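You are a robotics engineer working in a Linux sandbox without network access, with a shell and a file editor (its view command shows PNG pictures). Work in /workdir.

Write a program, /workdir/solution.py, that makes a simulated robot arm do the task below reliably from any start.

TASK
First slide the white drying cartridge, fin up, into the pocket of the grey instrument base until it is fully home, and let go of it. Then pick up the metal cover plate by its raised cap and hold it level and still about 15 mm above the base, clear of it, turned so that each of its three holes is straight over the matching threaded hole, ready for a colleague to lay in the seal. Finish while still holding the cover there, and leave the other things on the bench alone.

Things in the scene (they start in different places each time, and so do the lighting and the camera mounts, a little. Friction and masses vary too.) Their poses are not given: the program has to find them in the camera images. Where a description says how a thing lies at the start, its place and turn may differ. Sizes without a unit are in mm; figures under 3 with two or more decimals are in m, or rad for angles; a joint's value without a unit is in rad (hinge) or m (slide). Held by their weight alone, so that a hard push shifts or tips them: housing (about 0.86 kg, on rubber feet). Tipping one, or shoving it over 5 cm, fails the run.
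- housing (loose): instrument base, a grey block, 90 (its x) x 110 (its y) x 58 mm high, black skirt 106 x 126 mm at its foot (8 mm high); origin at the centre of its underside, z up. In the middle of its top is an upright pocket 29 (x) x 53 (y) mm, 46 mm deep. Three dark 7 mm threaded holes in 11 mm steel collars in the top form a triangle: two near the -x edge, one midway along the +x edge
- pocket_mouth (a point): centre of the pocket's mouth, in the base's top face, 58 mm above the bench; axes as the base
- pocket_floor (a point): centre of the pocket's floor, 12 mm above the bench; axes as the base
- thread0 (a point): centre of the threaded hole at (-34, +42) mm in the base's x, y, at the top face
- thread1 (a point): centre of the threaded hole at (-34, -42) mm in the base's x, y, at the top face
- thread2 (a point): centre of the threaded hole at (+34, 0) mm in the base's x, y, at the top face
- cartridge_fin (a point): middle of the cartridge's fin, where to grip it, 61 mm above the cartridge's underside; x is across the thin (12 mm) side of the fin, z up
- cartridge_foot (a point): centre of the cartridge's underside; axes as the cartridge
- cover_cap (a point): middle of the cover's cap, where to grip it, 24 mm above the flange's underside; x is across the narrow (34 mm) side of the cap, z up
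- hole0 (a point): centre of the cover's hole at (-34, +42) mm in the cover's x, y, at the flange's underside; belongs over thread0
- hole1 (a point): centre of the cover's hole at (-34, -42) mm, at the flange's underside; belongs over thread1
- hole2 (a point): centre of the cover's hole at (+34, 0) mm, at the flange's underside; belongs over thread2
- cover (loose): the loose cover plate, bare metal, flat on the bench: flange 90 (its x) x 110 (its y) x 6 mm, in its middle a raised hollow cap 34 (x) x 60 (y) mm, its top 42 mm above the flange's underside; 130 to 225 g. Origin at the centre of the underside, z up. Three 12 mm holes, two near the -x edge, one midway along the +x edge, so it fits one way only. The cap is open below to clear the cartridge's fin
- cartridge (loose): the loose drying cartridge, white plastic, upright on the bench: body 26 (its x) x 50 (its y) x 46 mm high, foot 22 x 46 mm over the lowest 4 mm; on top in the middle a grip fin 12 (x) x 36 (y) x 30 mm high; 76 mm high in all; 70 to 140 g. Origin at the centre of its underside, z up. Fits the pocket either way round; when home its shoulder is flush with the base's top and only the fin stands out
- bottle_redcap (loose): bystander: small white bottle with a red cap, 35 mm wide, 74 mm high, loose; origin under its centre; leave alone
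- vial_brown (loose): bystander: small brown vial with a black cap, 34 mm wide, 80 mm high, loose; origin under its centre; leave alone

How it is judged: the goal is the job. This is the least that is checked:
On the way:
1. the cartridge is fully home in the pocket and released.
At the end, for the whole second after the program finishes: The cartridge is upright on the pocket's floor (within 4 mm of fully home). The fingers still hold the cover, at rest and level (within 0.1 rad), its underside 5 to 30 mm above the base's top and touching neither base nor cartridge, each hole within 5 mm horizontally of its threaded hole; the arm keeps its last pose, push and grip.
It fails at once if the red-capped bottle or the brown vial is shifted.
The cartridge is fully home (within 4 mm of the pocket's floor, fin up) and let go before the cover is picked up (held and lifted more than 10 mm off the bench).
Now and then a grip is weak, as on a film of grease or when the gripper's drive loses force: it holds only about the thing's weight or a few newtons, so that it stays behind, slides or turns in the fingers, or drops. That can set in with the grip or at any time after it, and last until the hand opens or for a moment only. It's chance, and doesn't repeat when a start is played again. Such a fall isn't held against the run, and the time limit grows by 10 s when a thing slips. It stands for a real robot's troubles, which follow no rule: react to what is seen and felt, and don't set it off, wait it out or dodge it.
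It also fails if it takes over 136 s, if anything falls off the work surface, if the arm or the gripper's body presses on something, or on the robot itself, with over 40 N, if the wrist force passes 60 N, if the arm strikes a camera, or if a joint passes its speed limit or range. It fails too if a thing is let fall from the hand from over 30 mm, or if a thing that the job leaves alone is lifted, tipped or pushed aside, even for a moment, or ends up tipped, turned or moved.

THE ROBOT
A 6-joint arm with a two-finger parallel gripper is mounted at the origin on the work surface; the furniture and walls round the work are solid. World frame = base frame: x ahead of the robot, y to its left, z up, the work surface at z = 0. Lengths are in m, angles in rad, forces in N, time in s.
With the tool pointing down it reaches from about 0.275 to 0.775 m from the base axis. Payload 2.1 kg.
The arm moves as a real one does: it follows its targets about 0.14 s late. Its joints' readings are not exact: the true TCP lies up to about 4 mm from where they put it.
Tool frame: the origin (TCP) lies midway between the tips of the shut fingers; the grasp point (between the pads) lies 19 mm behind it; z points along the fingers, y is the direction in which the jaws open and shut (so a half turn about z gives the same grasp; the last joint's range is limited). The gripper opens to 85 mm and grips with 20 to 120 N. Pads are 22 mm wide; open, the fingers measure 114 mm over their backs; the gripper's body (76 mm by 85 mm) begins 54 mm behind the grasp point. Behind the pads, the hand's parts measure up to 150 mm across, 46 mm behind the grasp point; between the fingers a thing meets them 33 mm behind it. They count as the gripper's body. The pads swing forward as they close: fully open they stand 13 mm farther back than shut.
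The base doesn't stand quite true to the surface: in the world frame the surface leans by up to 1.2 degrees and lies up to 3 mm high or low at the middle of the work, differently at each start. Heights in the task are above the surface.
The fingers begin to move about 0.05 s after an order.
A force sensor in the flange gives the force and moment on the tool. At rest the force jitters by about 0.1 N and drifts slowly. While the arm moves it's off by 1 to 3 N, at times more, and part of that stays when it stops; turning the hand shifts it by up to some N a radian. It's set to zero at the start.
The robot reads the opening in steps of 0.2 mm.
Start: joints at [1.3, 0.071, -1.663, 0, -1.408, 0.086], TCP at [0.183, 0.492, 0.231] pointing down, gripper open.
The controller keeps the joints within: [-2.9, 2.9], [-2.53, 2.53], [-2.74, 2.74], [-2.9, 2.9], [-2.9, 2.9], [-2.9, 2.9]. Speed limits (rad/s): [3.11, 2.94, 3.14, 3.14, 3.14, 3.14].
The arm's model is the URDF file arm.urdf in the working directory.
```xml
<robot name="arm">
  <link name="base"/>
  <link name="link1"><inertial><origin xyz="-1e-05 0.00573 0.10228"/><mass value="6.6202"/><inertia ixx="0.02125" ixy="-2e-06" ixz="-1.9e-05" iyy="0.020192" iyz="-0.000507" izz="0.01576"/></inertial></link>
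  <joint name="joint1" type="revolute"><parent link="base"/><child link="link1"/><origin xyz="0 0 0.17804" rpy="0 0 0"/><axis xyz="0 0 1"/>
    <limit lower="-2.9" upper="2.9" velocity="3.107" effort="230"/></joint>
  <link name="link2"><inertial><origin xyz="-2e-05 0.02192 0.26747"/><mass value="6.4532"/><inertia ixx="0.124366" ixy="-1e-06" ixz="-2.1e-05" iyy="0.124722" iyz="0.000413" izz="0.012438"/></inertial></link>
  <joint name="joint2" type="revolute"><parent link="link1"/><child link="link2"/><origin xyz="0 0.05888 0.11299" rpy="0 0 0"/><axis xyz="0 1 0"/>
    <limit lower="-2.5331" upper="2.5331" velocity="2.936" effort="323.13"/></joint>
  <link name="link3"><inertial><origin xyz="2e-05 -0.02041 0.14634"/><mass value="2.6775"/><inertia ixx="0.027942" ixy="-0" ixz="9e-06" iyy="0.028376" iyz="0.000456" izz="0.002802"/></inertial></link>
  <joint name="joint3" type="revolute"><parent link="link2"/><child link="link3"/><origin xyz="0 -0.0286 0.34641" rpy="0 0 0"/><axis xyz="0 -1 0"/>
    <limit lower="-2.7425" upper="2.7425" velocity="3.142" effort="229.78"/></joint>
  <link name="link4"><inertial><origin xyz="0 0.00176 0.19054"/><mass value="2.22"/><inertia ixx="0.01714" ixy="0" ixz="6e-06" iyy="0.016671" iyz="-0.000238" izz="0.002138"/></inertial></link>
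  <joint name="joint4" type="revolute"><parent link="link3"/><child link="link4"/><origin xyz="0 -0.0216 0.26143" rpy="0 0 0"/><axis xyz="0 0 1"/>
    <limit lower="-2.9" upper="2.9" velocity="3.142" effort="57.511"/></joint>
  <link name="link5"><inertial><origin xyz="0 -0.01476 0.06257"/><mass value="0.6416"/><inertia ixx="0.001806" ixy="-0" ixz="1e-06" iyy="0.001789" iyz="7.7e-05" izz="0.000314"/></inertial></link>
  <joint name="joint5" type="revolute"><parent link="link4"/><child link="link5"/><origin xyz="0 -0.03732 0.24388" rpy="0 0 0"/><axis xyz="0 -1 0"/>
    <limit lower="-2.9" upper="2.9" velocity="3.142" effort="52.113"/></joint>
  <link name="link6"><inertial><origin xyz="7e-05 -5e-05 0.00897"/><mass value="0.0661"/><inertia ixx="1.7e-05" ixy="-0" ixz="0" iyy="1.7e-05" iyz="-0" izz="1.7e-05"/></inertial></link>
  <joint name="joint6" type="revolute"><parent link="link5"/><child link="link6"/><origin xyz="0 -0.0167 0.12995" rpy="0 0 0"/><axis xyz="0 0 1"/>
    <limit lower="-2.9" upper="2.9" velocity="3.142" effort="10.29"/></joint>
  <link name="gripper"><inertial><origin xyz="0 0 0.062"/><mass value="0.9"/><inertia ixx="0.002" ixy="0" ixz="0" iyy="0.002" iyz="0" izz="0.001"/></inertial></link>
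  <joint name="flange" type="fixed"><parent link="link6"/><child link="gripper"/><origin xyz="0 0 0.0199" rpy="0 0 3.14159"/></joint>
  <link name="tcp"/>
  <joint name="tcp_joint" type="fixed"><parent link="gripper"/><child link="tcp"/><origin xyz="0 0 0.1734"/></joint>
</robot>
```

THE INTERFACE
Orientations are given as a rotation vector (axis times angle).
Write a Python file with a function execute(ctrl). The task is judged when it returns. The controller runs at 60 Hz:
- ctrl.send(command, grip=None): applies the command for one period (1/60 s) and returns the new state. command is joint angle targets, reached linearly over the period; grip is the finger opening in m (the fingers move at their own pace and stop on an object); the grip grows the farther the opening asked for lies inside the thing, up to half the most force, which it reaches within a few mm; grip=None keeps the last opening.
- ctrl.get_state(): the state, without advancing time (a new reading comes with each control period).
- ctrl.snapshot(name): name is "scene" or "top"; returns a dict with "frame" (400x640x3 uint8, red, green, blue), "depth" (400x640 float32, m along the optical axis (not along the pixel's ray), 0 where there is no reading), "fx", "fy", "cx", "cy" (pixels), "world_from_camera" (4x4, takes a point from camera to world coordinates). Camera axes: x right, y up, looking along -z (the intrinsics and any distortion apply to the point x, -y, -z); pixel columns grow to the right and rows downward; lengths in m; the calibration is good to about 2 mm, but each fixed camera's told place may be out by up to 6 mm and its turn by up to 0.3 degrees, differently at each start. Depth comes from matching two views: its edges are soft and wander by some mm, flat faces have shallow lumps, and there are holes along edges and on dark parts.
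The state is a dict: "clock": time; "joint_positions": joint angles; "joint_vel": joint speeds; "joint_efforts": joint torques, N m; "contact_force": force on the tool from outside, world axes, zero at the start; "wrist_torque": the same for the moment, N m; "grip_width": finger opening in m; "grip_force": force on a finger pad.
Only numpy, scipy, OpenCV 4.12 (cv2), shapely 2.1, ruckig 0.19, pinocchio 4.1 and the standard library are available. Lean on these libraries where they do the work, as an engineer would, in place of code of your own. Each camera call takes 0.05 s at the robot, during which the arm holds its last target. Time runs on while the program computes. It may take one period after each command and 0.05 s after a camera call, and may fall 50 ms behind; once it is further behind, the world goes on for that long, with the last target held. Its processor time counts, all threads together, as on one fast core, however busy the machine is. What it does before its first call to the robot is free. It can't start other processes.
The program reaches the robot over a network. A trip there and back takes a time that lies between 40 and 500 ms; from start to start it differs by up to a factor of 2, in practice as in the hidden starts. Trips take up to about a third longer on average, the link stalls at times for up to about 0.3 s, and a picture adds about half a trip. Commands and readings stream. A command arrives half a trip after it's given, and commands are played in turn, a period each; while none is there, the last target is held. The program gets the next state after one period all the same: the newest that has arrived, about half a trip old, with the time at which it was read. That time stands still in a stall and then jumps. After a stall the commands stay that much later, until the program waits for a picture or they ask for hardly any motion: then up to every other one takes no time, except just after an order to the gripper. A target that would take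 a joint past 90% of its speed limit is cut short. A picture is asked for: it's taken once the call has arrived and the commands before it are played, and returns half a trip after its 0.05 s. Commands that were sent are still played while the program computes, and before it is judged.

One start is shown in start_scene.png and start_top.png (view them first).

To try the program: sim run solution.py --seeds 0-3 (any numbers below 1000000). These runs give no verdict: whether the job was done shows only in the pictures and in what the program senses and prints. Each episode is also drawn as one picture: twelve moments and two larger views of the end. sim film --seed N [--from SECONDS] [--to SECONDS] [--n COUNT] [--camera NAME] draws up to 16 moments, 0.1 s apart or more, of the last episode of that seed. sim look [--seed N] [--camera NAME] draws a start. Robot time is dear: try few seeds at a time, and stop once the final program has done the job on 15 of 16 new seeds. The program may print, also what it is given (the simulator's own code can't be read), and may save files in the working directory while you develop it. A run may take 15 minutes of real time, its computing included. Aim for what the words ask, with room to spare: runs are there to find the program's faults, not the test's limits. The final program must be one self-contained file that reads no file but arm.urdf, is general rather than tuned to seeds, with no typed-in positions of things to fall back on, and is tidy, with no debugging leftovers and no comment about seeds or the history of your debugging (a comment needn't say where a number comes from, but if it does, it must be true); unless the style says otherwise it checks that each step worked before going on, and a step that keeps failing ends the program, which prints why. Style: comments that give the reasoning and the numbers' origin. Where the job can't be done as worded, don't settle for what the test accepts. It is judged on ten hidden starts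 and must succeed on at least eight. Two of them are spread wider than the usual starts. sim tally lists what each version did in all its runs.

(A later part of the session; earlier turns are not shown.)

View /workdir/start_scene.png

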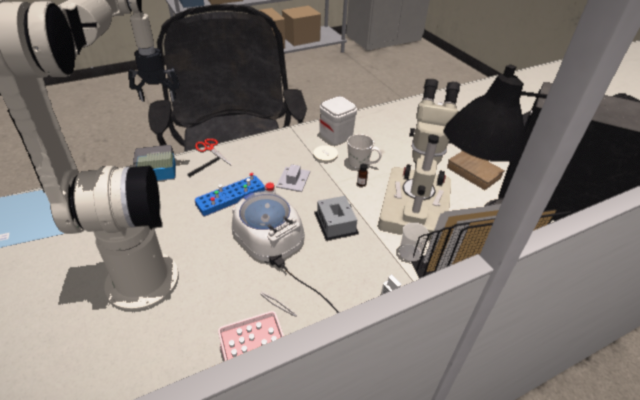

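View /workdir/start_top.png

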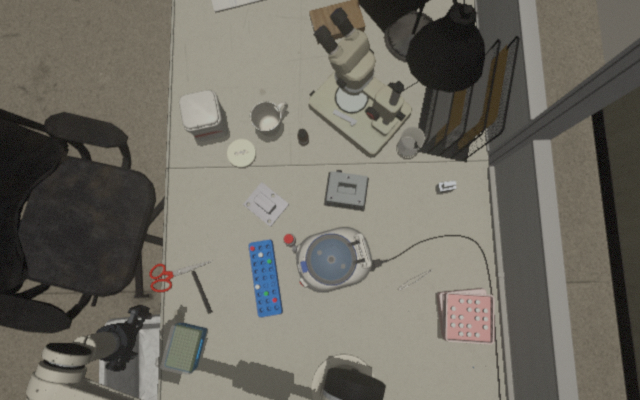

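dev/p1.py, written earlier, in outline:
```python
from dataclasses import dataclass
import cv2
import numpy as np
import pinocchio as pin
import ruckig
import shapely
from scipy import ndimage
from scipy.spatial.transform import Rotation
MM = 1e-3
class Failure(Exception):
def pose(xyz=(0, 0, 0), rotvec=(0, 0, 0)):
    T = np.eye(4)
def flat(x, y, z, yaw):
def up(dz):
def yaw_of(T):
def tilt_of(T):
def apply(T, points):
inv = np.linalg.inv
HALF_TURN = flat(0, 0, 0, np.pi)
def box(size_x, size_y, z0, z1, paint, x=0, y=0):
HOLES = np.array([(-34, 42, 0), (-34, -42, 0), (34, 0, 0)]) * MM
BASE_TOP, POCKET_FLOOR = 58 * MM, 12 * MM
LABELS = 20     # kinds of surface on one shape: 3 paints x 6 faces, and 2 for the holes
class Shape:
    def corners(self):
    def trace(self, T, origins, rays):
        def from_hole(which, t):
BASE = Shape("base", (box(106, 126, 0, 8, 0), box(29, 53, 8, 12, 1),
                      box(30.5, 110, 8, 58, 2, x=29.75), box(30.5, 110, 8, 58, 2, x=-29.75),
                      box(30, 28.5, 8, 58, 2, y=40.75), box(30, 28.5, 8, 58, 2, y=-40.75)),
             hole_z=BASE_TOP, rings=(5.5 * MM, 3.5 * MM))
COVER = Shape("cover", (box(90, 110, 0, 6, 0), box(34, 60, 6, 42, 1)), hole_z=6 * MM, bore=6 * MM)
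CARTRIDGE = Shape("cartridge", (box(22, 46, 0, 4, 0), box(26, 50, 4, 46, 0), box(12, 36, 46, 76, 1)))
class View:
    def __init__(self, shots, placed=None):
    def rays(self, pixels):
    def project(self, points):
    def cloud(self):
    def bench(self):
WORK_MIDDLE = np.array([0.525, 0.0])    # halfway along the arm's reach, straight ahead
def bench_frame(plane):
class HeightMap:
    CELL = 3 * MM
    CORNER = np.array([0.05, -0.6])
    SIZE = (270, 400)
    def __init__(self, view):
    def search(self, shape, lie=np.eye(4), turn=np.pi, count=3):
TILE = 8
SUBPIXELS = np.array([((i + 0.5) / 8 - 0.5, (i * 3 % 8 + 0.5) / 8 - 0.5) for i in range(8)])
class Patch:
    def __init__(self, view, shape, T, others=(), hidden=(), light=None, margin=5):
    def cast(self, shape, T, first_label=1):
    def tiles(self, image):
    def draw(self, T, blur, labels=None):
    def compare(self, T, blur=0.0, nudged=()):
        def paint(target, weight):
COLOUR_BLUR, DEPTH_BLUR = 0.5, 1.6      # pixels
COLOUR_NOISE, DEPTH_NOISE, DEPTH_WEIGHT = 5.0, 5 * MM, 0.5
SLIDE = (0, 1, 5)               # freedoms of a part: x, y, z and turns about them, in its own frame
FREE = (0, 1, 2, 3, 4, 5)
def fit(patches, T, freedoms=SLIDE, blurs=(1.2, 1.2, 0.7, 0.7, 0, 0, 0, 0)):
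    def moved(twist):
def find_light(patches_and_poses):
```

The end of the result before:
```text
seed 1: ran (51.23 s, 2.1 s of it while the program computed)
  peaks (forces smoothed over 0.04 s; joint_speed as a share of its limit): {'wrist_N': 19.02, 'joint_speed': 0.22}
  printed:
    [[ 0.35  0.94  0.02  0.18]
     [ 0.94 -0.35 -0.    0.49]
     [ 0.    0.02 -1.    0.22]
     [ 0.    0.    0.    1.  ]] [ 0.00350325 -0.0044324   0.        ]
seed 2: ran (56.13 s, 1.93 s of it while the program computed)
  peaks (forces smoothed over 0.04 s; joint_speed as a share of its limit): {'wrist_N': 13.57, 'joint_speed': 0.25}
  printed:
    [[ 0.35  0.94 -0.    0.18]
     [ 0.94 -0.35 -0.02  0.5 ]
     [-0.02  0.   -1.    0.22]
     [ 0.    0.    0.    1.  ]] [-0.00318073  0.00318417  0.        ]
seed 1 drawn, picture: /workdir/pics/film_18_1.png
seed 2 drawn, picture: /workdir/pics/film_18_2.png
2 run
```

View /workdir/pics/film_18_1.png

```bash
cd /workdir; cat > dev/t2.py <<'E'
import sys,glob,pickle,time; sys.path.insert(0,'dev')
from p1 import *
np.set_printoptions(linewidth=200,precision=2,suppress=True)
rows=[]
for f in sorted(glob.glob('data/exp*')):
    e=pickle.load(open(f,'rb')); B=e['P']['base']; last=None;n=0
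    for tag,c,m,s in e['log']:
        n=n+1 if tag==last else 0; last=tag
        if n%{'touch':12,'ins':25,'close':8,'close2':10,'open':15,'back':30}.get(tag,40)==0 and (f==sorted(glob.glob('data/exp*'))[0] or tag in('touch','ins')):
            print(tag,'%.2f'%s['clock'],(inv(B)@c)[:3,3]*1e3-[0,0,55],(m-c)[:3,3]*1e3,s['contact_force'],s['wrist_torque']*10,'%.1f %.1f'%(s['grip_width']*1e3,s['grip_force']))
    sc=View(e['o'][1:2],e['sc']); u,v=sc.project(apply(B,[0,0,.09])).astype(int)
    rows.append(np.hstack([cv2.resize(x[0]['frame'][v-60:v+45,u-45:u+45,::-1],None,fx=5,fy=5,interpolation=cv2.INTER_NEAREST) for x in e['shots'].values()]))
    def dm(x):
        d=x[0]['depth'][v-60:v+45,u-45:u+45]; return cv2.resize(cv2.applyColorMap(np.clip((d-1.1)/.3*255,0,255).astype(np.uint8),cv2.COLORMAP_TURBO),None,fx=5,fy=5,interpolation=0)
    if len(rows)==1: rows.append(np.hstack([dm(x) for x in e['shots'].values()]))
cv2.imwrite('pics/z.png',np.vstack(rows))
E
python dev/t2.py
```

View /workdir/pics/z.png

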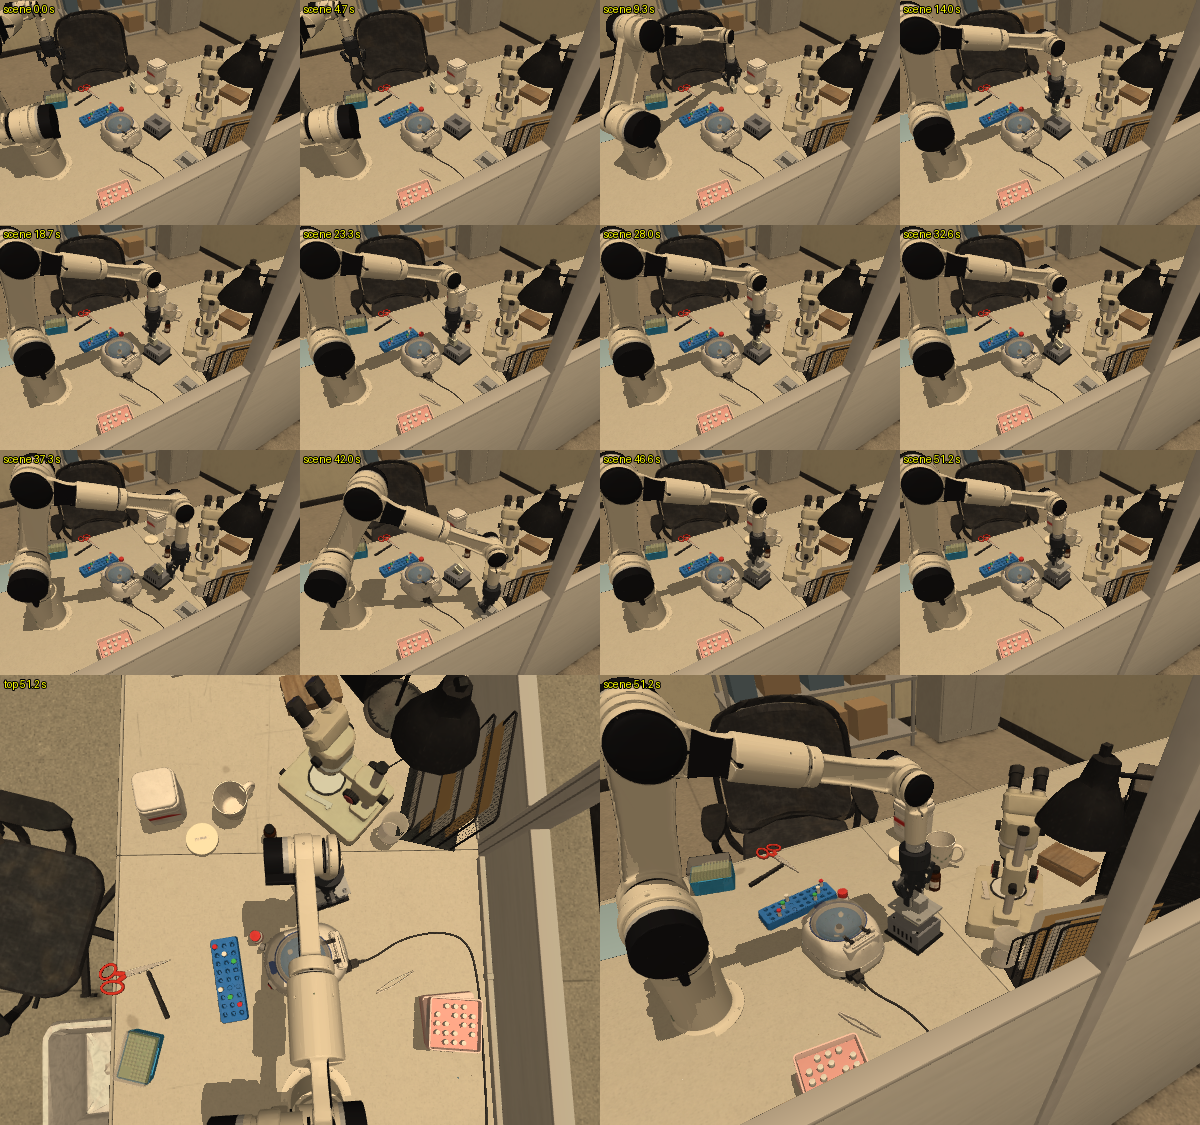

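```text
travel 3.73 [-196.14  606.43  169.47] [0.01 0.01 0.04] [-0.21  0.01  0.04] [-0.04  0.03  0.06] 85.4 0.0
travel 4.42 [-136.82  561.67  159.28] [-70.12  24.33  10.23] [-0.23 -0.18  0.13] [0.04 0.16 0.  ] 55.4 0.0
travel 5.06 [ -5.   462.23 136.65] [-151.     52.28   22.13] [-0.83  0.68 -0.  ] [-0.    0.08 -0.01] 45.1 0.0
travel 5.78 [124.44 364.57 114.42] [-134.7    46.35   19.79] [ 1.29  1.68 -0.64] [ 0.04 -0.09 -0.1 ] 45.1 0.0
travel 6.47 [150.18 345.16 101.29] [-15.22   4.38   9.98] [ 2.91  1.94 -0.77] [-0.12 -0.54 -0.21] 45.1 0.0
travel 7.13 [150.18 345.16  47.98] [-0.03  0.41 48.23] [1.73 2.86 0.93] [ 0.14 -0.26 -0.26] 45.1 0.0
travel 7.81 [150.18 345.16   0.28] [ 0.11 -0.15 41.93] [1.91 2.58 0.58] [ 0.13 -0.22 -0.17] 45.1 0.0
travel 8.47 [150.18 345.16   0.  ] [-0.09 -0.14  0.2 ] [ 2.01  2.33 -0.03] [ 0.18 -0.27 -0.2 ] 45.1 0.0
close 8.89 [150.18 345.16   0.  ] [0.04 0.03 0.09] [2.04 2.18 0.25] [ 0.14 -0.27 -0.28] 45.1 0.0
close 9.03 [150.18 345.16   0.  ] [0.03 0.02 0.07] [2.12 2.21 0.19] [ 0.14 -0.29 -0.2 ] 45.1 0.0
close 9.14 [150.18 345.16   0.  ] [0.02 0.02 0.07] [2.05 2.52 0.25] [ 0.08 -0.29 -0.23] 45.1 0.0
close 9.28 [150.18 345.16   0.  ] [0.03 0.02 0.07] [1.86 2.44 0.14] [ 0.07 -0.19 -0.25] 45.1 0.0
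close 9.41 [150.18 345.16   0.  ] [0.03 0.02 0.07] [1.97 2.48 0.35] [ 0.16 -0.23 -0.2 ] 35.5 0.0
close 9.56 [150.18 345.16   0.  ] [0.04 0.03 0.06] [2.23 2.41 0.33] [ 0.19 -0.38 -0.22] 13.1 0.0
close 9.68 [150.18 345.16   0.  ] [-0.02  0.04 -0.01] [ 2.14  2.62 -0.39] [ 0.15 -0.36 -0.31] 10.8 60.9
close 9.83 [150.18 345.16   0.  ] [-0.02  0.05 -0.02] [ 2.08  2.51 -0.41] [ 0.18 -0.33 -0.26] 10.8 60.9
close 9.95 [150.18 345.16   0.  ] [ 0.    0.04 -0.01] [ 1.86  2.48 -0.4 ] [ 0.2  -0.36 -0.24] 10.8 60.9
close 10.11 [150.18 345.16   0.  ] [-0.01  0.03 -0.01] [ 1.72  2.54 -0.12] [ 0.21 -0.35 -0.31] 10.8 60.9
close 10.23 [150.18 345.16   0.  ] [-0.02  0.04 -0.03] [ 1.94  2.41 -0.29] [ 0.13 -0.35 -0.23] 10.8 60.9
close 10.35 [150.18 345.16   0.  ] [-0.01  0.02 -0.03] [ 1.82  2.36 -0.28] [ 0.16 -0.34 -0.25] 10.8 60.9
lift 10.38 [150.18 345.16   0.  ] [-0.02  0.03 -0.04] [ 2.02  2.59 -0.41] [ 0.23 -0.33 -0.26] 10.8 60.9
lift 11.05 [150.18 345.16  52.5 ] [ -1.12  -0.68 -51.08] [ 1.78  2.44 -1.42] [ 0.05 -0.16 -0.33] 10.8 60.9
lift 11.71 [150.02 344.8   95.  ] [ -0.25   0.62 -39.08] [ 2.1   1.8  -1.74] [ 0.02 -0.24 -0.22] 10.8 60.9
lift 12.37 [103.63 238.18  95.  ] [ 11.08 113.64  -0.24] [ 1.9   2.87 -1.36] [ 0.5  -0.18 -0.2 ] 10.8 60.9
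lift 13.07 [37.14 85.35 95.  ] [ 14.21 141.56   0.86] [ 2.23  3.94 -0.95] [ 0.06 -0.22 -0.26] 10.8 60.9
lift 13.70 [ 0.  0. 95.] [ 7.85 78.78  0.78] [ 2.5   3.32 -2.18] [ 0.13 -0.22 -0.43] 10.8 60.9
lift 14.37 [-0.  0. 68.] [ 0.22  0.62 26.74] [ 2.29  4.12 -0.8 ] [ 0.13 -0.19 -0.36] 10.8 60.9
lift 15.05 [-0.  0. 68.] [0.06 0.01 0.06] [ 2.32  4.13 -0.79] [ 0.21 -0.21 -0.46] 10.8 60.9
lift 17.10 [-0.   22.98 64.17] [  7.06 -21.87   3.79] [ 2.43  3.9  -0.74] [ 0.16 -0.23 -0.44] 10.8 60.9
lift 17.77 [-0. 30. 63.] [ 0.81 -2.02  0.73] [ 2.27  4.04 -0.97] [ 0.55 -0.18 -0.44] 10.8 60.9
touch 18.34 [-0.   30.   62.98] [ 0.03 -0.06  0.04] [ 2.95  3.6  -0.85] [ 0.18 -0.27 -0.57] 10.8 60.9
touch 18.52 [-0.   30.   62.68] [ 0.   -0.06  0.32] [ 2.76  3.55 -0.68] [ 0.2  -0.23 -0.45] 10.8 60.9
touch 18.75 [-0.   30.   62.38] [ 0.01 -0.05  0.62] [ 2.83  3.37 -0.76] [ 0.15 -0.25 -0.48] 10.8 60.9
touch 18.93 [-0.   30.   62.08] [ 0.04 -0.03  0.85] [ 2.7   3.33 -0.6 ] [ 0.12 -0.26 -0.53] 10.8 60.9
touch 19.14 [-0.   30.   61.78] [ 0.07 -0.04  1.01] [ 2.92  3.2  -0.72] [ 0.14 -0.25 -0.46] 10.8 60.9
touch 19.31 [-0.   30.   61.48] [ 0.11 -0.04  1.26] [ 3.05  3.12 -0.78] [ 0.16 -0.28 -0.46] 10.8 60.9
touch 19.46 [-0.   30.   61.18] [ 0.09 -0.05  1.2 ] [ 3.04  3.2  -0.83] [ 0.14 -0.31 -0.53] 10.8 60.9
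touch 19.69 [-0.   30.   60.88] [ 0.   -0.05  0.86] [ 2.59  3.2  -0.63] [ 0.16 -0.24 -0.45] 10.8 60.9
touch 19.91 [-0.   30.   60.58] [ 0.01 -0.04  0.91] [ 2.7   3.18 -1.04] [ 0.14 -0.26 -0.44] 10.8 60.9
touch 20.07 [-0.   30.   60.28] [-0.   -0.05  0.92] [ 2.31  3.3  -0.8 ] [ 0.14 -0.28 -0.42] 10.8 60.9
touch 20.33 [-0.   30.   59.98] [ 0.   -0.05  0.78] [ 2.59  3.54 -1.15] [ 0.11 -0.25 -0.43] 10.8 60.9
touch 20.54 [-0.   30.   59.68] [-0.01 -0.07  0.73] [ 2.78  3.58 -0.88] [ 0.12 -0.21 -0.45] 10.8 60.9
touch 20.74 [-0.   30.   59.38] [ 0.   -0.07  0.75] [ 2.69  3.4  -0.71] [ 0.12 -0.29 -0.43] 10.8 60.9
touch 20.91 [-0.   30.   59.08] [-0.02 -0.02  0.84] [ 2.56  3.23 -0.92] [ 0.08 -0.3  -0.49] 10.8 60.9
touch 21.12 [-0.   30.   58.78] [-0.    0.03  0.89] [ 2.72  3.27 -0.9 ] [ 0.14 -0.27 -0.5 ] 10.8 60.9
touch 21.32 [-0.   30.   58.48] [-0.02  0.04  0.85] [ 2.6   3.29 -0.61] [ 0.16 -0.23 -0.47] 10.8 60.9
touch 21.52 [-0.   30.   58.18] [-0.01  0.04  0.82] [ 2.77  3.59 -0.7 ] [ 0.16 -0.32 -0.45] 10.8 60.9
touch 21.75 [-0.   30.   57.88] [0.   0.03 0.81] [ 2.78  3.64 -0.62] [ 0.17 -0.26 -0.47] 10.8 60.9
touch 21.90 [-0.   30.   57.58] [-0.    0.03  0.83] [ 2.8   3.83 -0.54] [ 0.17 -0.3  -0.48] 10.8 60.9
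touch 22.10 [-0.   30.   57.28] [0.07 0.04 1.05] [2.19 3.87 2.58] [ 0.32  1.29 -0.46] 10.8 61.4
touch 22.33 [-0.   30.   57.13] [0.15 0.04 1.15] [1.01 4.02 7.07] [ 0.68  4.1  -0.58] 10.8 62.0
touch 22.55 [-0.   30.   57.13] [0.2  0.05 1.13] [ 0.2   4.1  10.24] [ 0.86  6.27 -0.48] 10.8 62.4
touch 22.75 [-0.   30.   57.13] [0.23 0.05 1.11] [-0.39  4.21 12.15] [ 0.97  7.8  -0.51] 10.8 62.7
touch 22.93 [-0.   30.   57.13] [0.25 0.05 1.11] [-0.32  4.23 12.1 ] [ 1.01  7.98 -0.46] 10.8 62.7
touch 23.14 [-0.   30.   57.13] [0.24 0.06 1.11] [-0.45  4.36 12.34] [ 0.98  8.   -0.45] 10.8 62.7
back 23.27 [-0.   30.   57.13] [0.24 0.04 1.09] [-0.39  4.23 12.24] [ 1.02  7.97 -0.5 ] 10.8 62.7
back 23.65 [-0.   30.   66.04] [ 0.25  0.04 -7.81] [-0.62  4.14 12.19] [ 0.97  7.99 -0.5 ] 10.8 62.7
back 24.23 [-0.   14.58 65.43] [-4.93 14.71 -1.  ] [ 2.57  3.91 -1.17] [ 0.12 -0.3  -0.53] 10.8 61.0
back 24.77 [-0.  0. 63.] [-4.31 13.58  2.71] [ 3.45  3.95 -1.46] [ 0.16 -0.2  -0.48] 10.8 61.0
back 25.22 [-0.  0. 63.] [-0.11  0.09 -0.07] [ 2.78  4.36 -0.98] [ 0.25 -0.32 -0.5 ] 10.8 61.0
ins 25.57 [-0.    0.   62.97] [-0.02  0.04  0.03] [ 2.68  4.25 -0.89] [ 0.2  -0.29 -0.48] 10.8 61.0
ins 25.93 [-0.    0.   62.13] [0.01 0.06 0.87] [ 2.69  4.4  -0.71] [ 0.18 -0.27 -0.44] 10.8 61.0
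ins 26.41 [-0.   0.  61.3] [0.35 0.07 1.54] [ 2.62  4.05 -1.15] [ 0.2  -0.21 -0.43] 10.8 61.0
ins 26.80 [-0.    0.   60.47] [0.14 0.02 1.27] [ 2.45  3.64 -0.68] [ 0.21 -0.27 -0.43] 10.8 61.0
ins 27.20 [-0.    0.   59.63] [0.03 0.01 1.28] [ 2.76  3.75 -0.88] [ 0.14 -0.32 -0.45] 10.8 61.0
ins 27.65 [-0.   0.  58.8] [0.02 0.01 1.08] [ 2.6   3.81 -1.18] [ 0.19 -0.23 -0.46] 10.8 61.0
ins 28.10 [-0.    0.   57.97] [-0.   -0.05  1.  ] [ 2.98  3.96 -0.64] [ 0.2  -0.26 -0.51] 10.8 61.0
ins 28.40 [-0.    0.   57.13] [ 0.   -0.05  1.24] [ 3.1   3.77 -0.99] [ 0.24 -0.32 -0.49] 10.8 61.0
ins 28.88 [-0.   0.  56.3] [-0.01 -0.05  1.12] [ 2.81  3.72 -0.94] [ 0.19 -0.23 -0.48] 10.8 61.0
ins 29.32 [-0.    0.   55.47] [ 0.   -0.06  1.05] [ 2.66  3.75 -1.14] [ 0.16 -0.36 -0.45] 10.8 61.0
ins 29.77 [-0.    0.   54.63] [ 0.01 -0.06  1.14] [ 2.61  3.92 -0.84] [ 0.19 -0.26 -0.43] 10.8 61.0
ins 30.18 [-0.   0.  53.8] [ 0.   -0.06  1.02] [ 2.42  3.94 -1.01] [ 0.18 -0.32 -0.42] 10.8 61.0
ins 30.58 [-0.    0.   52.97] [ 0.08 -0.07  1.31] [2.43 3.72 2.39] [-0.31  1.23 -0.35] 10.8 61.3
ins 30.97 [-0.    0.   52.73] [ 0.25 -0.09  1.25] [1.18 2.44 9.19] [-1.57  5.09  0.05] 10.8 62.3
ins 31.43 [-0.    0.   52.73] [ 0.34 -0.09  1.15] [ 0.39  1.92 12.  ] [-2.17  7.07  0.29] 10.8 62.7
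open 31.68 [-0.    0.   52.73] [ 0.34 -0.09  1.16] [ 0.33  2.   11.94] [-2.06  7.15  0.27] 10.8 62.7
open 31.98 [-0.    0.   52.73] [ 0.34 -0.1   1.15] [ 0.29  2.03 12.16] [-2.01  7.14  0.31] 10.8 62.7
open 32.17 [-0.    0.   52.73] [ 0.44 -0.02  0.97] [2.36 4.43 0.41] [ 0.47 -0.01 -0.53] 13.3 0.0
open 32.48 [-0.    0.   52.73] [-0.11  0.01 -0.42] [2.79 3.75 0.42] [ 0.24 -0.27 -0.5 ] 44.9 0.0
open 32.71 [-0.    0.   52.74] [-0.12  0.01 -0.44] [2.55 3.92 0.37] [ 0.23 -0.27 -0.49] 44.9 0.0
open 32.91 [-0.    0.   64.31] [ -0.19  -0.01 -12.  ] [2.74 3.81 0.37] [ 0.2  -0.25 -0.48] 44.9 0.0
open 33.23 [-0.    0.   98.14] [ -0.29  -0.   -45.83] [2.63 3.74 0.31] [ 0.16 -0.35 -0.49] 44.9 0.0
open 33.48 [ -0.   0. 110.] [ -1.3   -0.01 -49.98] [ 2.69  3.88 -1.48] [ 0.12 -0.31 -0.52] 44.9 0.0
open 33.62 [ -0.   0. 110.] [ -0.21   0.06 -31.47] [ 2.93  3.97 -0.35] [ 0.07 -0.26 -0.51] 44.9 0.0
open 33.96 [ -0.   0. 110.] [ 0.09  0.15 -1.89] [ 2.89  3.44 -0.49] [ 0.06 -0.31 -0.49] 44.9 0.0
open 34.20 [ -0.   0. 110.] [-0.16  0.16 -0.52] [ 2.71  3.71 -0.54] [ 0.1  -0.22 -0.48] 44.9 0.0
open 34.47 [ -0.   0. 110.] [-0.06  0.15 -0.13] [ 2.61  3.45 -0.26] [ 0.1  -0.18 -0.41] 44.9 0.0
travel 35.76 [ -0.   0. 110.] [ 0.   -0.03 -0.  ] [ 2.71  3.7  -0.24] [ 0.12 -0.3  -0.39] 44.9 0.0
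travel 36.41 [-17.42 -72.95 110.29] [-5.84 74.58 -0.26] [ 2.77  3.76 -0.33] [ 0.25 -0.3  -0.44] 60.0 0.0
travel 37.08 [ -54.87 -229.78  110.9 ] [-10.21 131.89  -0.14] [ 2.56  3.43 -0.07] [ 0.15 -0.24 -0.38] 60.0 0.0
travel 37.75 [ -60.83 -254.77   96.83] [-1.57 14.33 13.72] [ 2.92  2.9  -0.72] [-0.35 -0.27 -0.4 ] 60.0 0.0
travel 38.40 [ -60.83 -254.77   30.17] [ 0.08  0.33 56.84] [2.26 3.16 0.12] [ 0.14 -0.26 -0.31] 60.0 0.0
travel 38.92 [ -60.83 -254.77  -34.92] [ 0.04 -0.01 70.36] [2.18 3.11 0.02] [ 0.19 -0.22 -0.34] 60.0 0.0
travel 39.73 [ -60.83 -254.77  -39.  ] [-0.22  0.08 11.09] [ 2.7   3.37 -0.04] [ 0.17 -0.25 -0.42] 60.0 0.0
close2 40.29 [ -60.83 -254.77  -39.  ] [ 0.06 -0.04  0.09] [2.26 3.08 0.27] [ 0.11 -0.24 -0.34] 60.0 0.0
close2 40.45 [ -60.83 -254.77  -39.  ] [ 0.02 -0.04  0.07] [2.12 3.26 0.15] [ 0.13 -0.26 -0.35] 60.0 0.0
close2 40.52 [ -60.83 -254.77  -39.  ] [ 0.01 -0.03  0.05] [2.54 3.22 0.09] [ 0.11 -0.22 -0.36] 60.0 0.0
close2 40.76 [ -60.83 -254.77  -39.  ] [ 0.01 -0.04  0.04] [2.44 3.2  0.03] [ 0.09 -0.26 -0.38] 56.6 0.0
close2 40.93 [ -60.83 -254.77  -39.  ] [ 0.16 -0.17  0.24] [3.1  2.93 4.82] [ 0.1  -1.96 -0.46] 33.0 63.3
close2 41.01 [ -60.83 -254.77  -39.  ] [ 0.18 -0.21  0.28] [2.3  3.11 3.31] [ 0.54 -0.74 -0.34] 33.0 63.3
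close2 41.27 [ -60.83 -254.77  -39.  ] [ 0.19 -0.21  0.28] [2.17 3.16 3.51] [ 0.72 -0.84 -0.41] 33.0 63.3
close2 41.45 [ -60.83 -254.77  -39.  ] [ 0.2  -0.2   0.28] [2.22 3.   3.55] [ 0.7  -0.79 -0.41] 33.0 63.3
close2 41.61 [ -60.83 -254.77  -39.  ] [ 0.2  -0.21  0.27] [2.11 3.12 3.54] [ 0.76 -0.87 -0.41] 33.0 63.3
carry 41.77 [ -60.83 -254.77  -39.  ] [ 0.19 -0.22  0.27] [2.59 3.1  3.89] [ 0.49 -1.54 -0.38] 33.0 63.3
carry 42.38 [ -60.83 -254.77   13.5 ] [ -0.42   0.03 -52.11] [ 2.75  2.95 -1.78] [-0.18 -0.76 -0.35] 33.0 62.7
carry 43.10 [ -60.83 -254.77   70.8 ] [ -0.37  -0.2  -53.83] [ 1.91  3.35 -2.65] [ 0.12 -0.31 -0.36] 33.0 62.7
carry 43.71 [ -42.45 -177.77   71.  ] [  6.52 -79.09  -0.96] [ 2.52  2.79 -1.81] [ 0.03 -0.25 -0.42] 33.0 62.7
carry 44.44 [ -5.31 -22.25  71.  ] [  11.58 -142.92    0.74] [ 3.43  2.34 -2.01] [ 0.19 -0.26 -0.52] 33.0 62.7
carry 45.10 [-0.  0. 71.] [  1.32 -14.81   0.81] [ 2.05  4.19 -1.91] [ 0.95 -0.19 -0.5 ] 33.0 62.7
carry 45.78 [-0.  0. 71.] [-0.04 -0.27 -0.11] [ 3.02  3.2  -2.14] [ 0.16 -0.24 -0.5 ] 33.0 62.7
carry 47.69 [-0.  0. 61.] [0.42 0.   8.78] [ 2.59  3.47 -1.48] [ 0.26 -0.27 -0.46] 33.0 62.7
carry 48.24 [-0.  0. 61.] [0.03 0.01 0.03] [ 2.91  3.87 -1.5 ] [ 0.32 -0.26 -0.53] 33.0 62.7
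touch 16.40 [-0.   30.   62.98] [-0.02 -0.03  0.02] [ 0.01  0.03 -1.01] [-0.14 -0.1  -0.03] 10.8 60.3
touch 16.61 [-0.   30.   62.68] [ 0.01 -0.05  0.35] [-0.13  0.17 -0.99] [-0.11 -0.01 -0.03] 10.8 60.3
touch 16.79 [-0.   30.   62.38] [ 0.01 -0.04  0.65] [ 0.02 -0.12 -1.  ] [-0.17 -0.05  0.03] 10.8 60.3
touch 17.01 [-0.   30.   62.08] [ 0.2  -0.01  0.96] [-0.08 -0.   -1.  ] [-0.07 -0.08 -0.  ] 10.8 60.3
touch 17.19 [-0.   30.   61.78] [0.3  0.   1.17] [-0.16 -0.2  -1.  ] [-0.08 -0.02 -0.03] 10.8 60.3
touch 17.39 [-0.   30.   61.48] [0.38 0.02 1.04] [-0.13 -0.11 -1.  ] [-0.07 -0.06 -0.06] 10.8 60.3
touch 17.57 [-0.   30.   61.18] [ 0.22 -0.02  0.91] [ 0.05 -0.06 -1.17] [-0.17  0.06 -0.08] 10.8 60.3
touch 17.81 [-0.   30.   60.88] [ 0.07 -0.08  0.66] [-0.01 -0.05 -0.89] [-0.12 -0.09 -0.08] 10.8 60.3
touch 18.01 [-0.   30.   60.58] [ 0.03 -0.03  0.68] [-0.07 -0.13 -0.87] [-0.04  0.01  0.01] 10.8 60.3
touch 18.18 [-0.   30.   60.28] [0.02 0.01 0.73] [ 0.2  -0.28 -0.71] [-0.16 -0.01  0.06] 10.8 60.3
touch 18.39 [-0.   30.   59.98] [-0.    0.    0.62] [ 0.02  0.25 -0.78] [-0.13 -0.06 -0.01] 10.8 60.3
touch 18.60 [-0.   30.   59.68] [ 0.01 -0.01  0.66] [ 0.07  0.19 -0.96] [-0.14 -0.06 -0.07] 10.8 60.3
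touch 18.78 [-0.   30.   59.38] [ 0.01 -0.01  0.72] [ 0.15  0.16 -0.68] [-0.19 -0.07  0.03] 10.8 60.3
touch 18.97 [-0.   30.   59.08] [-0.01 -0.01  0.67] [ 0.13  0.43 -0.78] [-0.08 -0.07  0.05] 10.8 60.3
touch 19.16 [-0.   30.   58.78] [0.01 0.01 0.77] [-0.13  0.35 -0.82] [-0.17 -0.1   0.08] 10.8 60.3
touch 19.32 [-0.   30.   58.48] [-0.01 -0.01  0.85] [-0.19  0.38 -0.65] [-0.11 -0.09  0.05] 10.8 60.3
touch 19.53 [-0.   30.   58.18] [0.03 0.   0.85] [-0.07  0.35  1.82] [0.12 0.74 0.06] 10.8 60.6
touch 19.82 [-0.   30.   58.03] [0.15 0.03 0.95] [-1.92  0.04  6.53] [-0.27  4.47  0.14] 10.8 61.3
touch 19.93 [-0.   30.   58.03] [0.17 0.05 0.94] [-2.47  0.11  7.95] [-0.36  5.53  0.09] 10.8 61.6
touch 20.20 [-0.   30.   58.03] [0.21 0.05 0.93] [-3.02 -0.05 10.08] [-0.47  6.9   0.16] 10.8 61.9
touch 20.34 [-0.   30.   58.03] [0.2  0.06 0.91] [-3.1  -0.34 10.04] [-0.47  6.97  0.15] 10.8 61.9
touch 20.60 [-0.   30.   58.03] [0.21 0.06 0.92] [-3.1  -0.1  10.09] [-0.54  6.89  0.09] 10.8 61.9
ins 23.01 [-0.   -0.   62.97] [0.01 0.02 0.02] [ 0.04 -0.03 -1.02] [-0.09  0.01 -0.01] 10.8 60.4
ins 23.39 [-0.   -0.   62.13] [-0.    0.04  0.8 ] [ 0.13  0.03 -0.91] [-0.1  -0.07 -0.02] 10.8 60.4
ins 23.82 [-0.  -0.  61.3] [0.12 0.06 1.28] [-0.09 -0.17 -0.67] [-0.16 -0.12 -0.11] 10.8 60.4
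ins 24.23 [-0.   -0.   60.47] [0.   0.02 0.87] [ 0.48  0.12 -0.47] [-0.13 -0.05  0.02] 10.8 60.4
ins 24.60 [-0.   -0.   59.63] [-0.    0.    1.03] [ 0.22 -0.05 -0.45] [-0.15 -0.07  0.04] 10.8 60.4
ins 25.06 [-0.  -0.  58.8] [-0.    0.02  0.91] [ 0.17 -0.18 -0.67] [-0.11 -0.07 -0.03] 10.8 60.4
ins 25.48 [-0.   -0.   57.97] [0.   0.01 0.99] [-0.13 -0.04 -0.79] [-0.12 -0.07 -0.03] 10.8 60.4
ins 25.92 [-0.   -0.   57.13] [ 0.   -0.01  0.84] [ 0.42 -0.26 -0.62] [-0.1  -0.07  0.04] 10.8 60.4
ins 26.29 [-0.  -0.  56.3] [-0.01 -0.02  0.92] [ 0.06 -0.17 -0.72] [-0.14 -0.1  -0.09] 10.8 60.4
ins 26.74 [-0.   -0.   55.47] [-0.01 -0.05  1.01] [-0.   -0.74 -0.71] [-0.11 -0.12 -0.15] 10.8 60.4
ins 27.13 [-0.   -0.   54.63] [ 0.01 -0.06  0.95] [-0.05 -0.38 -0.77] [-0.06 -0.1  -0.02] 10.8 60.4
ins 27.54 [-0.  -0.  53.8] [-0.01 -0.08  0.91] [-0.08 -0.32 -0.58] [-0.09 -0.07 -0.07] 10.8 60.4
ins 28.01 [-0.   -0.   52.97] [-0.01 -0.01  0.8 ] [ 0.24 -0.02 -0.64] [-0.12 -0.06 -0.03] 10.8 60.4
ins 28.36 [-0.   -0.   52.13] [-0.   -0.    1.07] [ 0.03 -0.   -0.69] [-0.11 -0.04 -0.04] 10.8 60.4
ins 28.82 [-0.  -0.  51.3] [-0.   -0.01  0.9 ] [ 0.39 -0.2  -0.56] [-0.17 -0.06 -0.04] 10.8 60.4
ins 29.22 [-0.   -0.   50.47] [ 0.   -0.01  0.89] [ 0.36 -0.43 -0.52] [-0.16 -0.16 -0.09] 10.8 60.4
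ins 29.64 [-0.   -0.   48.17] [ 0.   -0.02  2.35] [-0.05 -0.17 -0.49] [-0.14 -0.12 -0.04] 10.8 60.4
ins 30.08 [-0. -0. 44.] [ 0.   -0.03  4.33] [-0.2  -0.2  -0.83] [-0.12 -0.09 -0.03] 10.8 60.4
ins 30.47 [-0.   -0.   39.83] [ 0.04 -0.03  5.3 ] [-0.07 -0.24 -0.64] [-0.09 -0.03 -0.03] 10.8 60.4
ins 30.88 [-0.   -0.   35.67] [-0.01 -0.01  5.36] [ 0.01 -0.13 -0.65] [-0.12 -0.03  0.  ] 10.8 60.4
ins 31.28 [-0.  -0.  31.5] [0.04 0.04 7.07] [ 0.11 -0.06 -0.85] [-0.07 -0.11 -0.08] 10.8 60.4
ins 31.76 [-0.   -0.   27.33] [0.   0.   6.45] [ 0.05 -0.02 -0.76] [-0.13 -0.11  0.  ] 10.8 60.4
ins 32.15 [-0.   -0.   23.17] [-0.01  0.01  6.69] [ 0.06  0.09 -0.8 ] [-0.07 -0.02  0.01] 10.8 60.4
ins 32.58 [-0. -0. 19.] [-0.    0.    6.61] [-0.25 -0.09 -0.48] [-0.08 -0.17  0.  ] 10.8 60.4
ins 32.98 [-0.   -0.   15.77] [-0.    0.01  5.84] [-0.36  0.27 -0.73] [-0.11 -0.09 -0.01] 10.8 60.4
ins 33.41 [-0.   -0.   14.93] [-0.   -0.    2.35] [-0.14  0.06 -1.05] [-0.09 -0.05 -0.01] 10.8 60.4
ins 33.84 [-0.  -0.  14.1] [ 0.03 -0.    0.9 ] [-0.14 -0.18 -0.67] [-0.07 -0.05 -0.01] 10.8 60.4
ins 34.23 [-0.   -0.   13.27] [0.02 0.02 1.  ] [ 0.28 -0.29 -0.85] [-0.09 -0.02 -0.12] 10.8 60.4
ins 34.62 [-0.   -0.   12.43] [0.02 0.02 1.07] [ 0.02  0.07 -0.85] [-0.13 -0.04  0.02] 10.8 60.4
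ins 35.09 [-0.   -0.   11.93] [0.13 0.13 1.11] [-2.29  0.64  8.9 ] [ 0.67  5.48 -0.11] 10.8 61.7
ins 35.47 [-0.   -0.   11.93] [0.2  0.15 1.09] [-3.69  0.41 12.99] [ 0.43  8.58 -0.09] 10.8 62.3
ins 35.92 [-0.   -0.   11.93] [0.2  0.16 1.09] [-3.65  0.55 13.  ] [ 0.25  8.65 -0.09] 10.8 62.3
```

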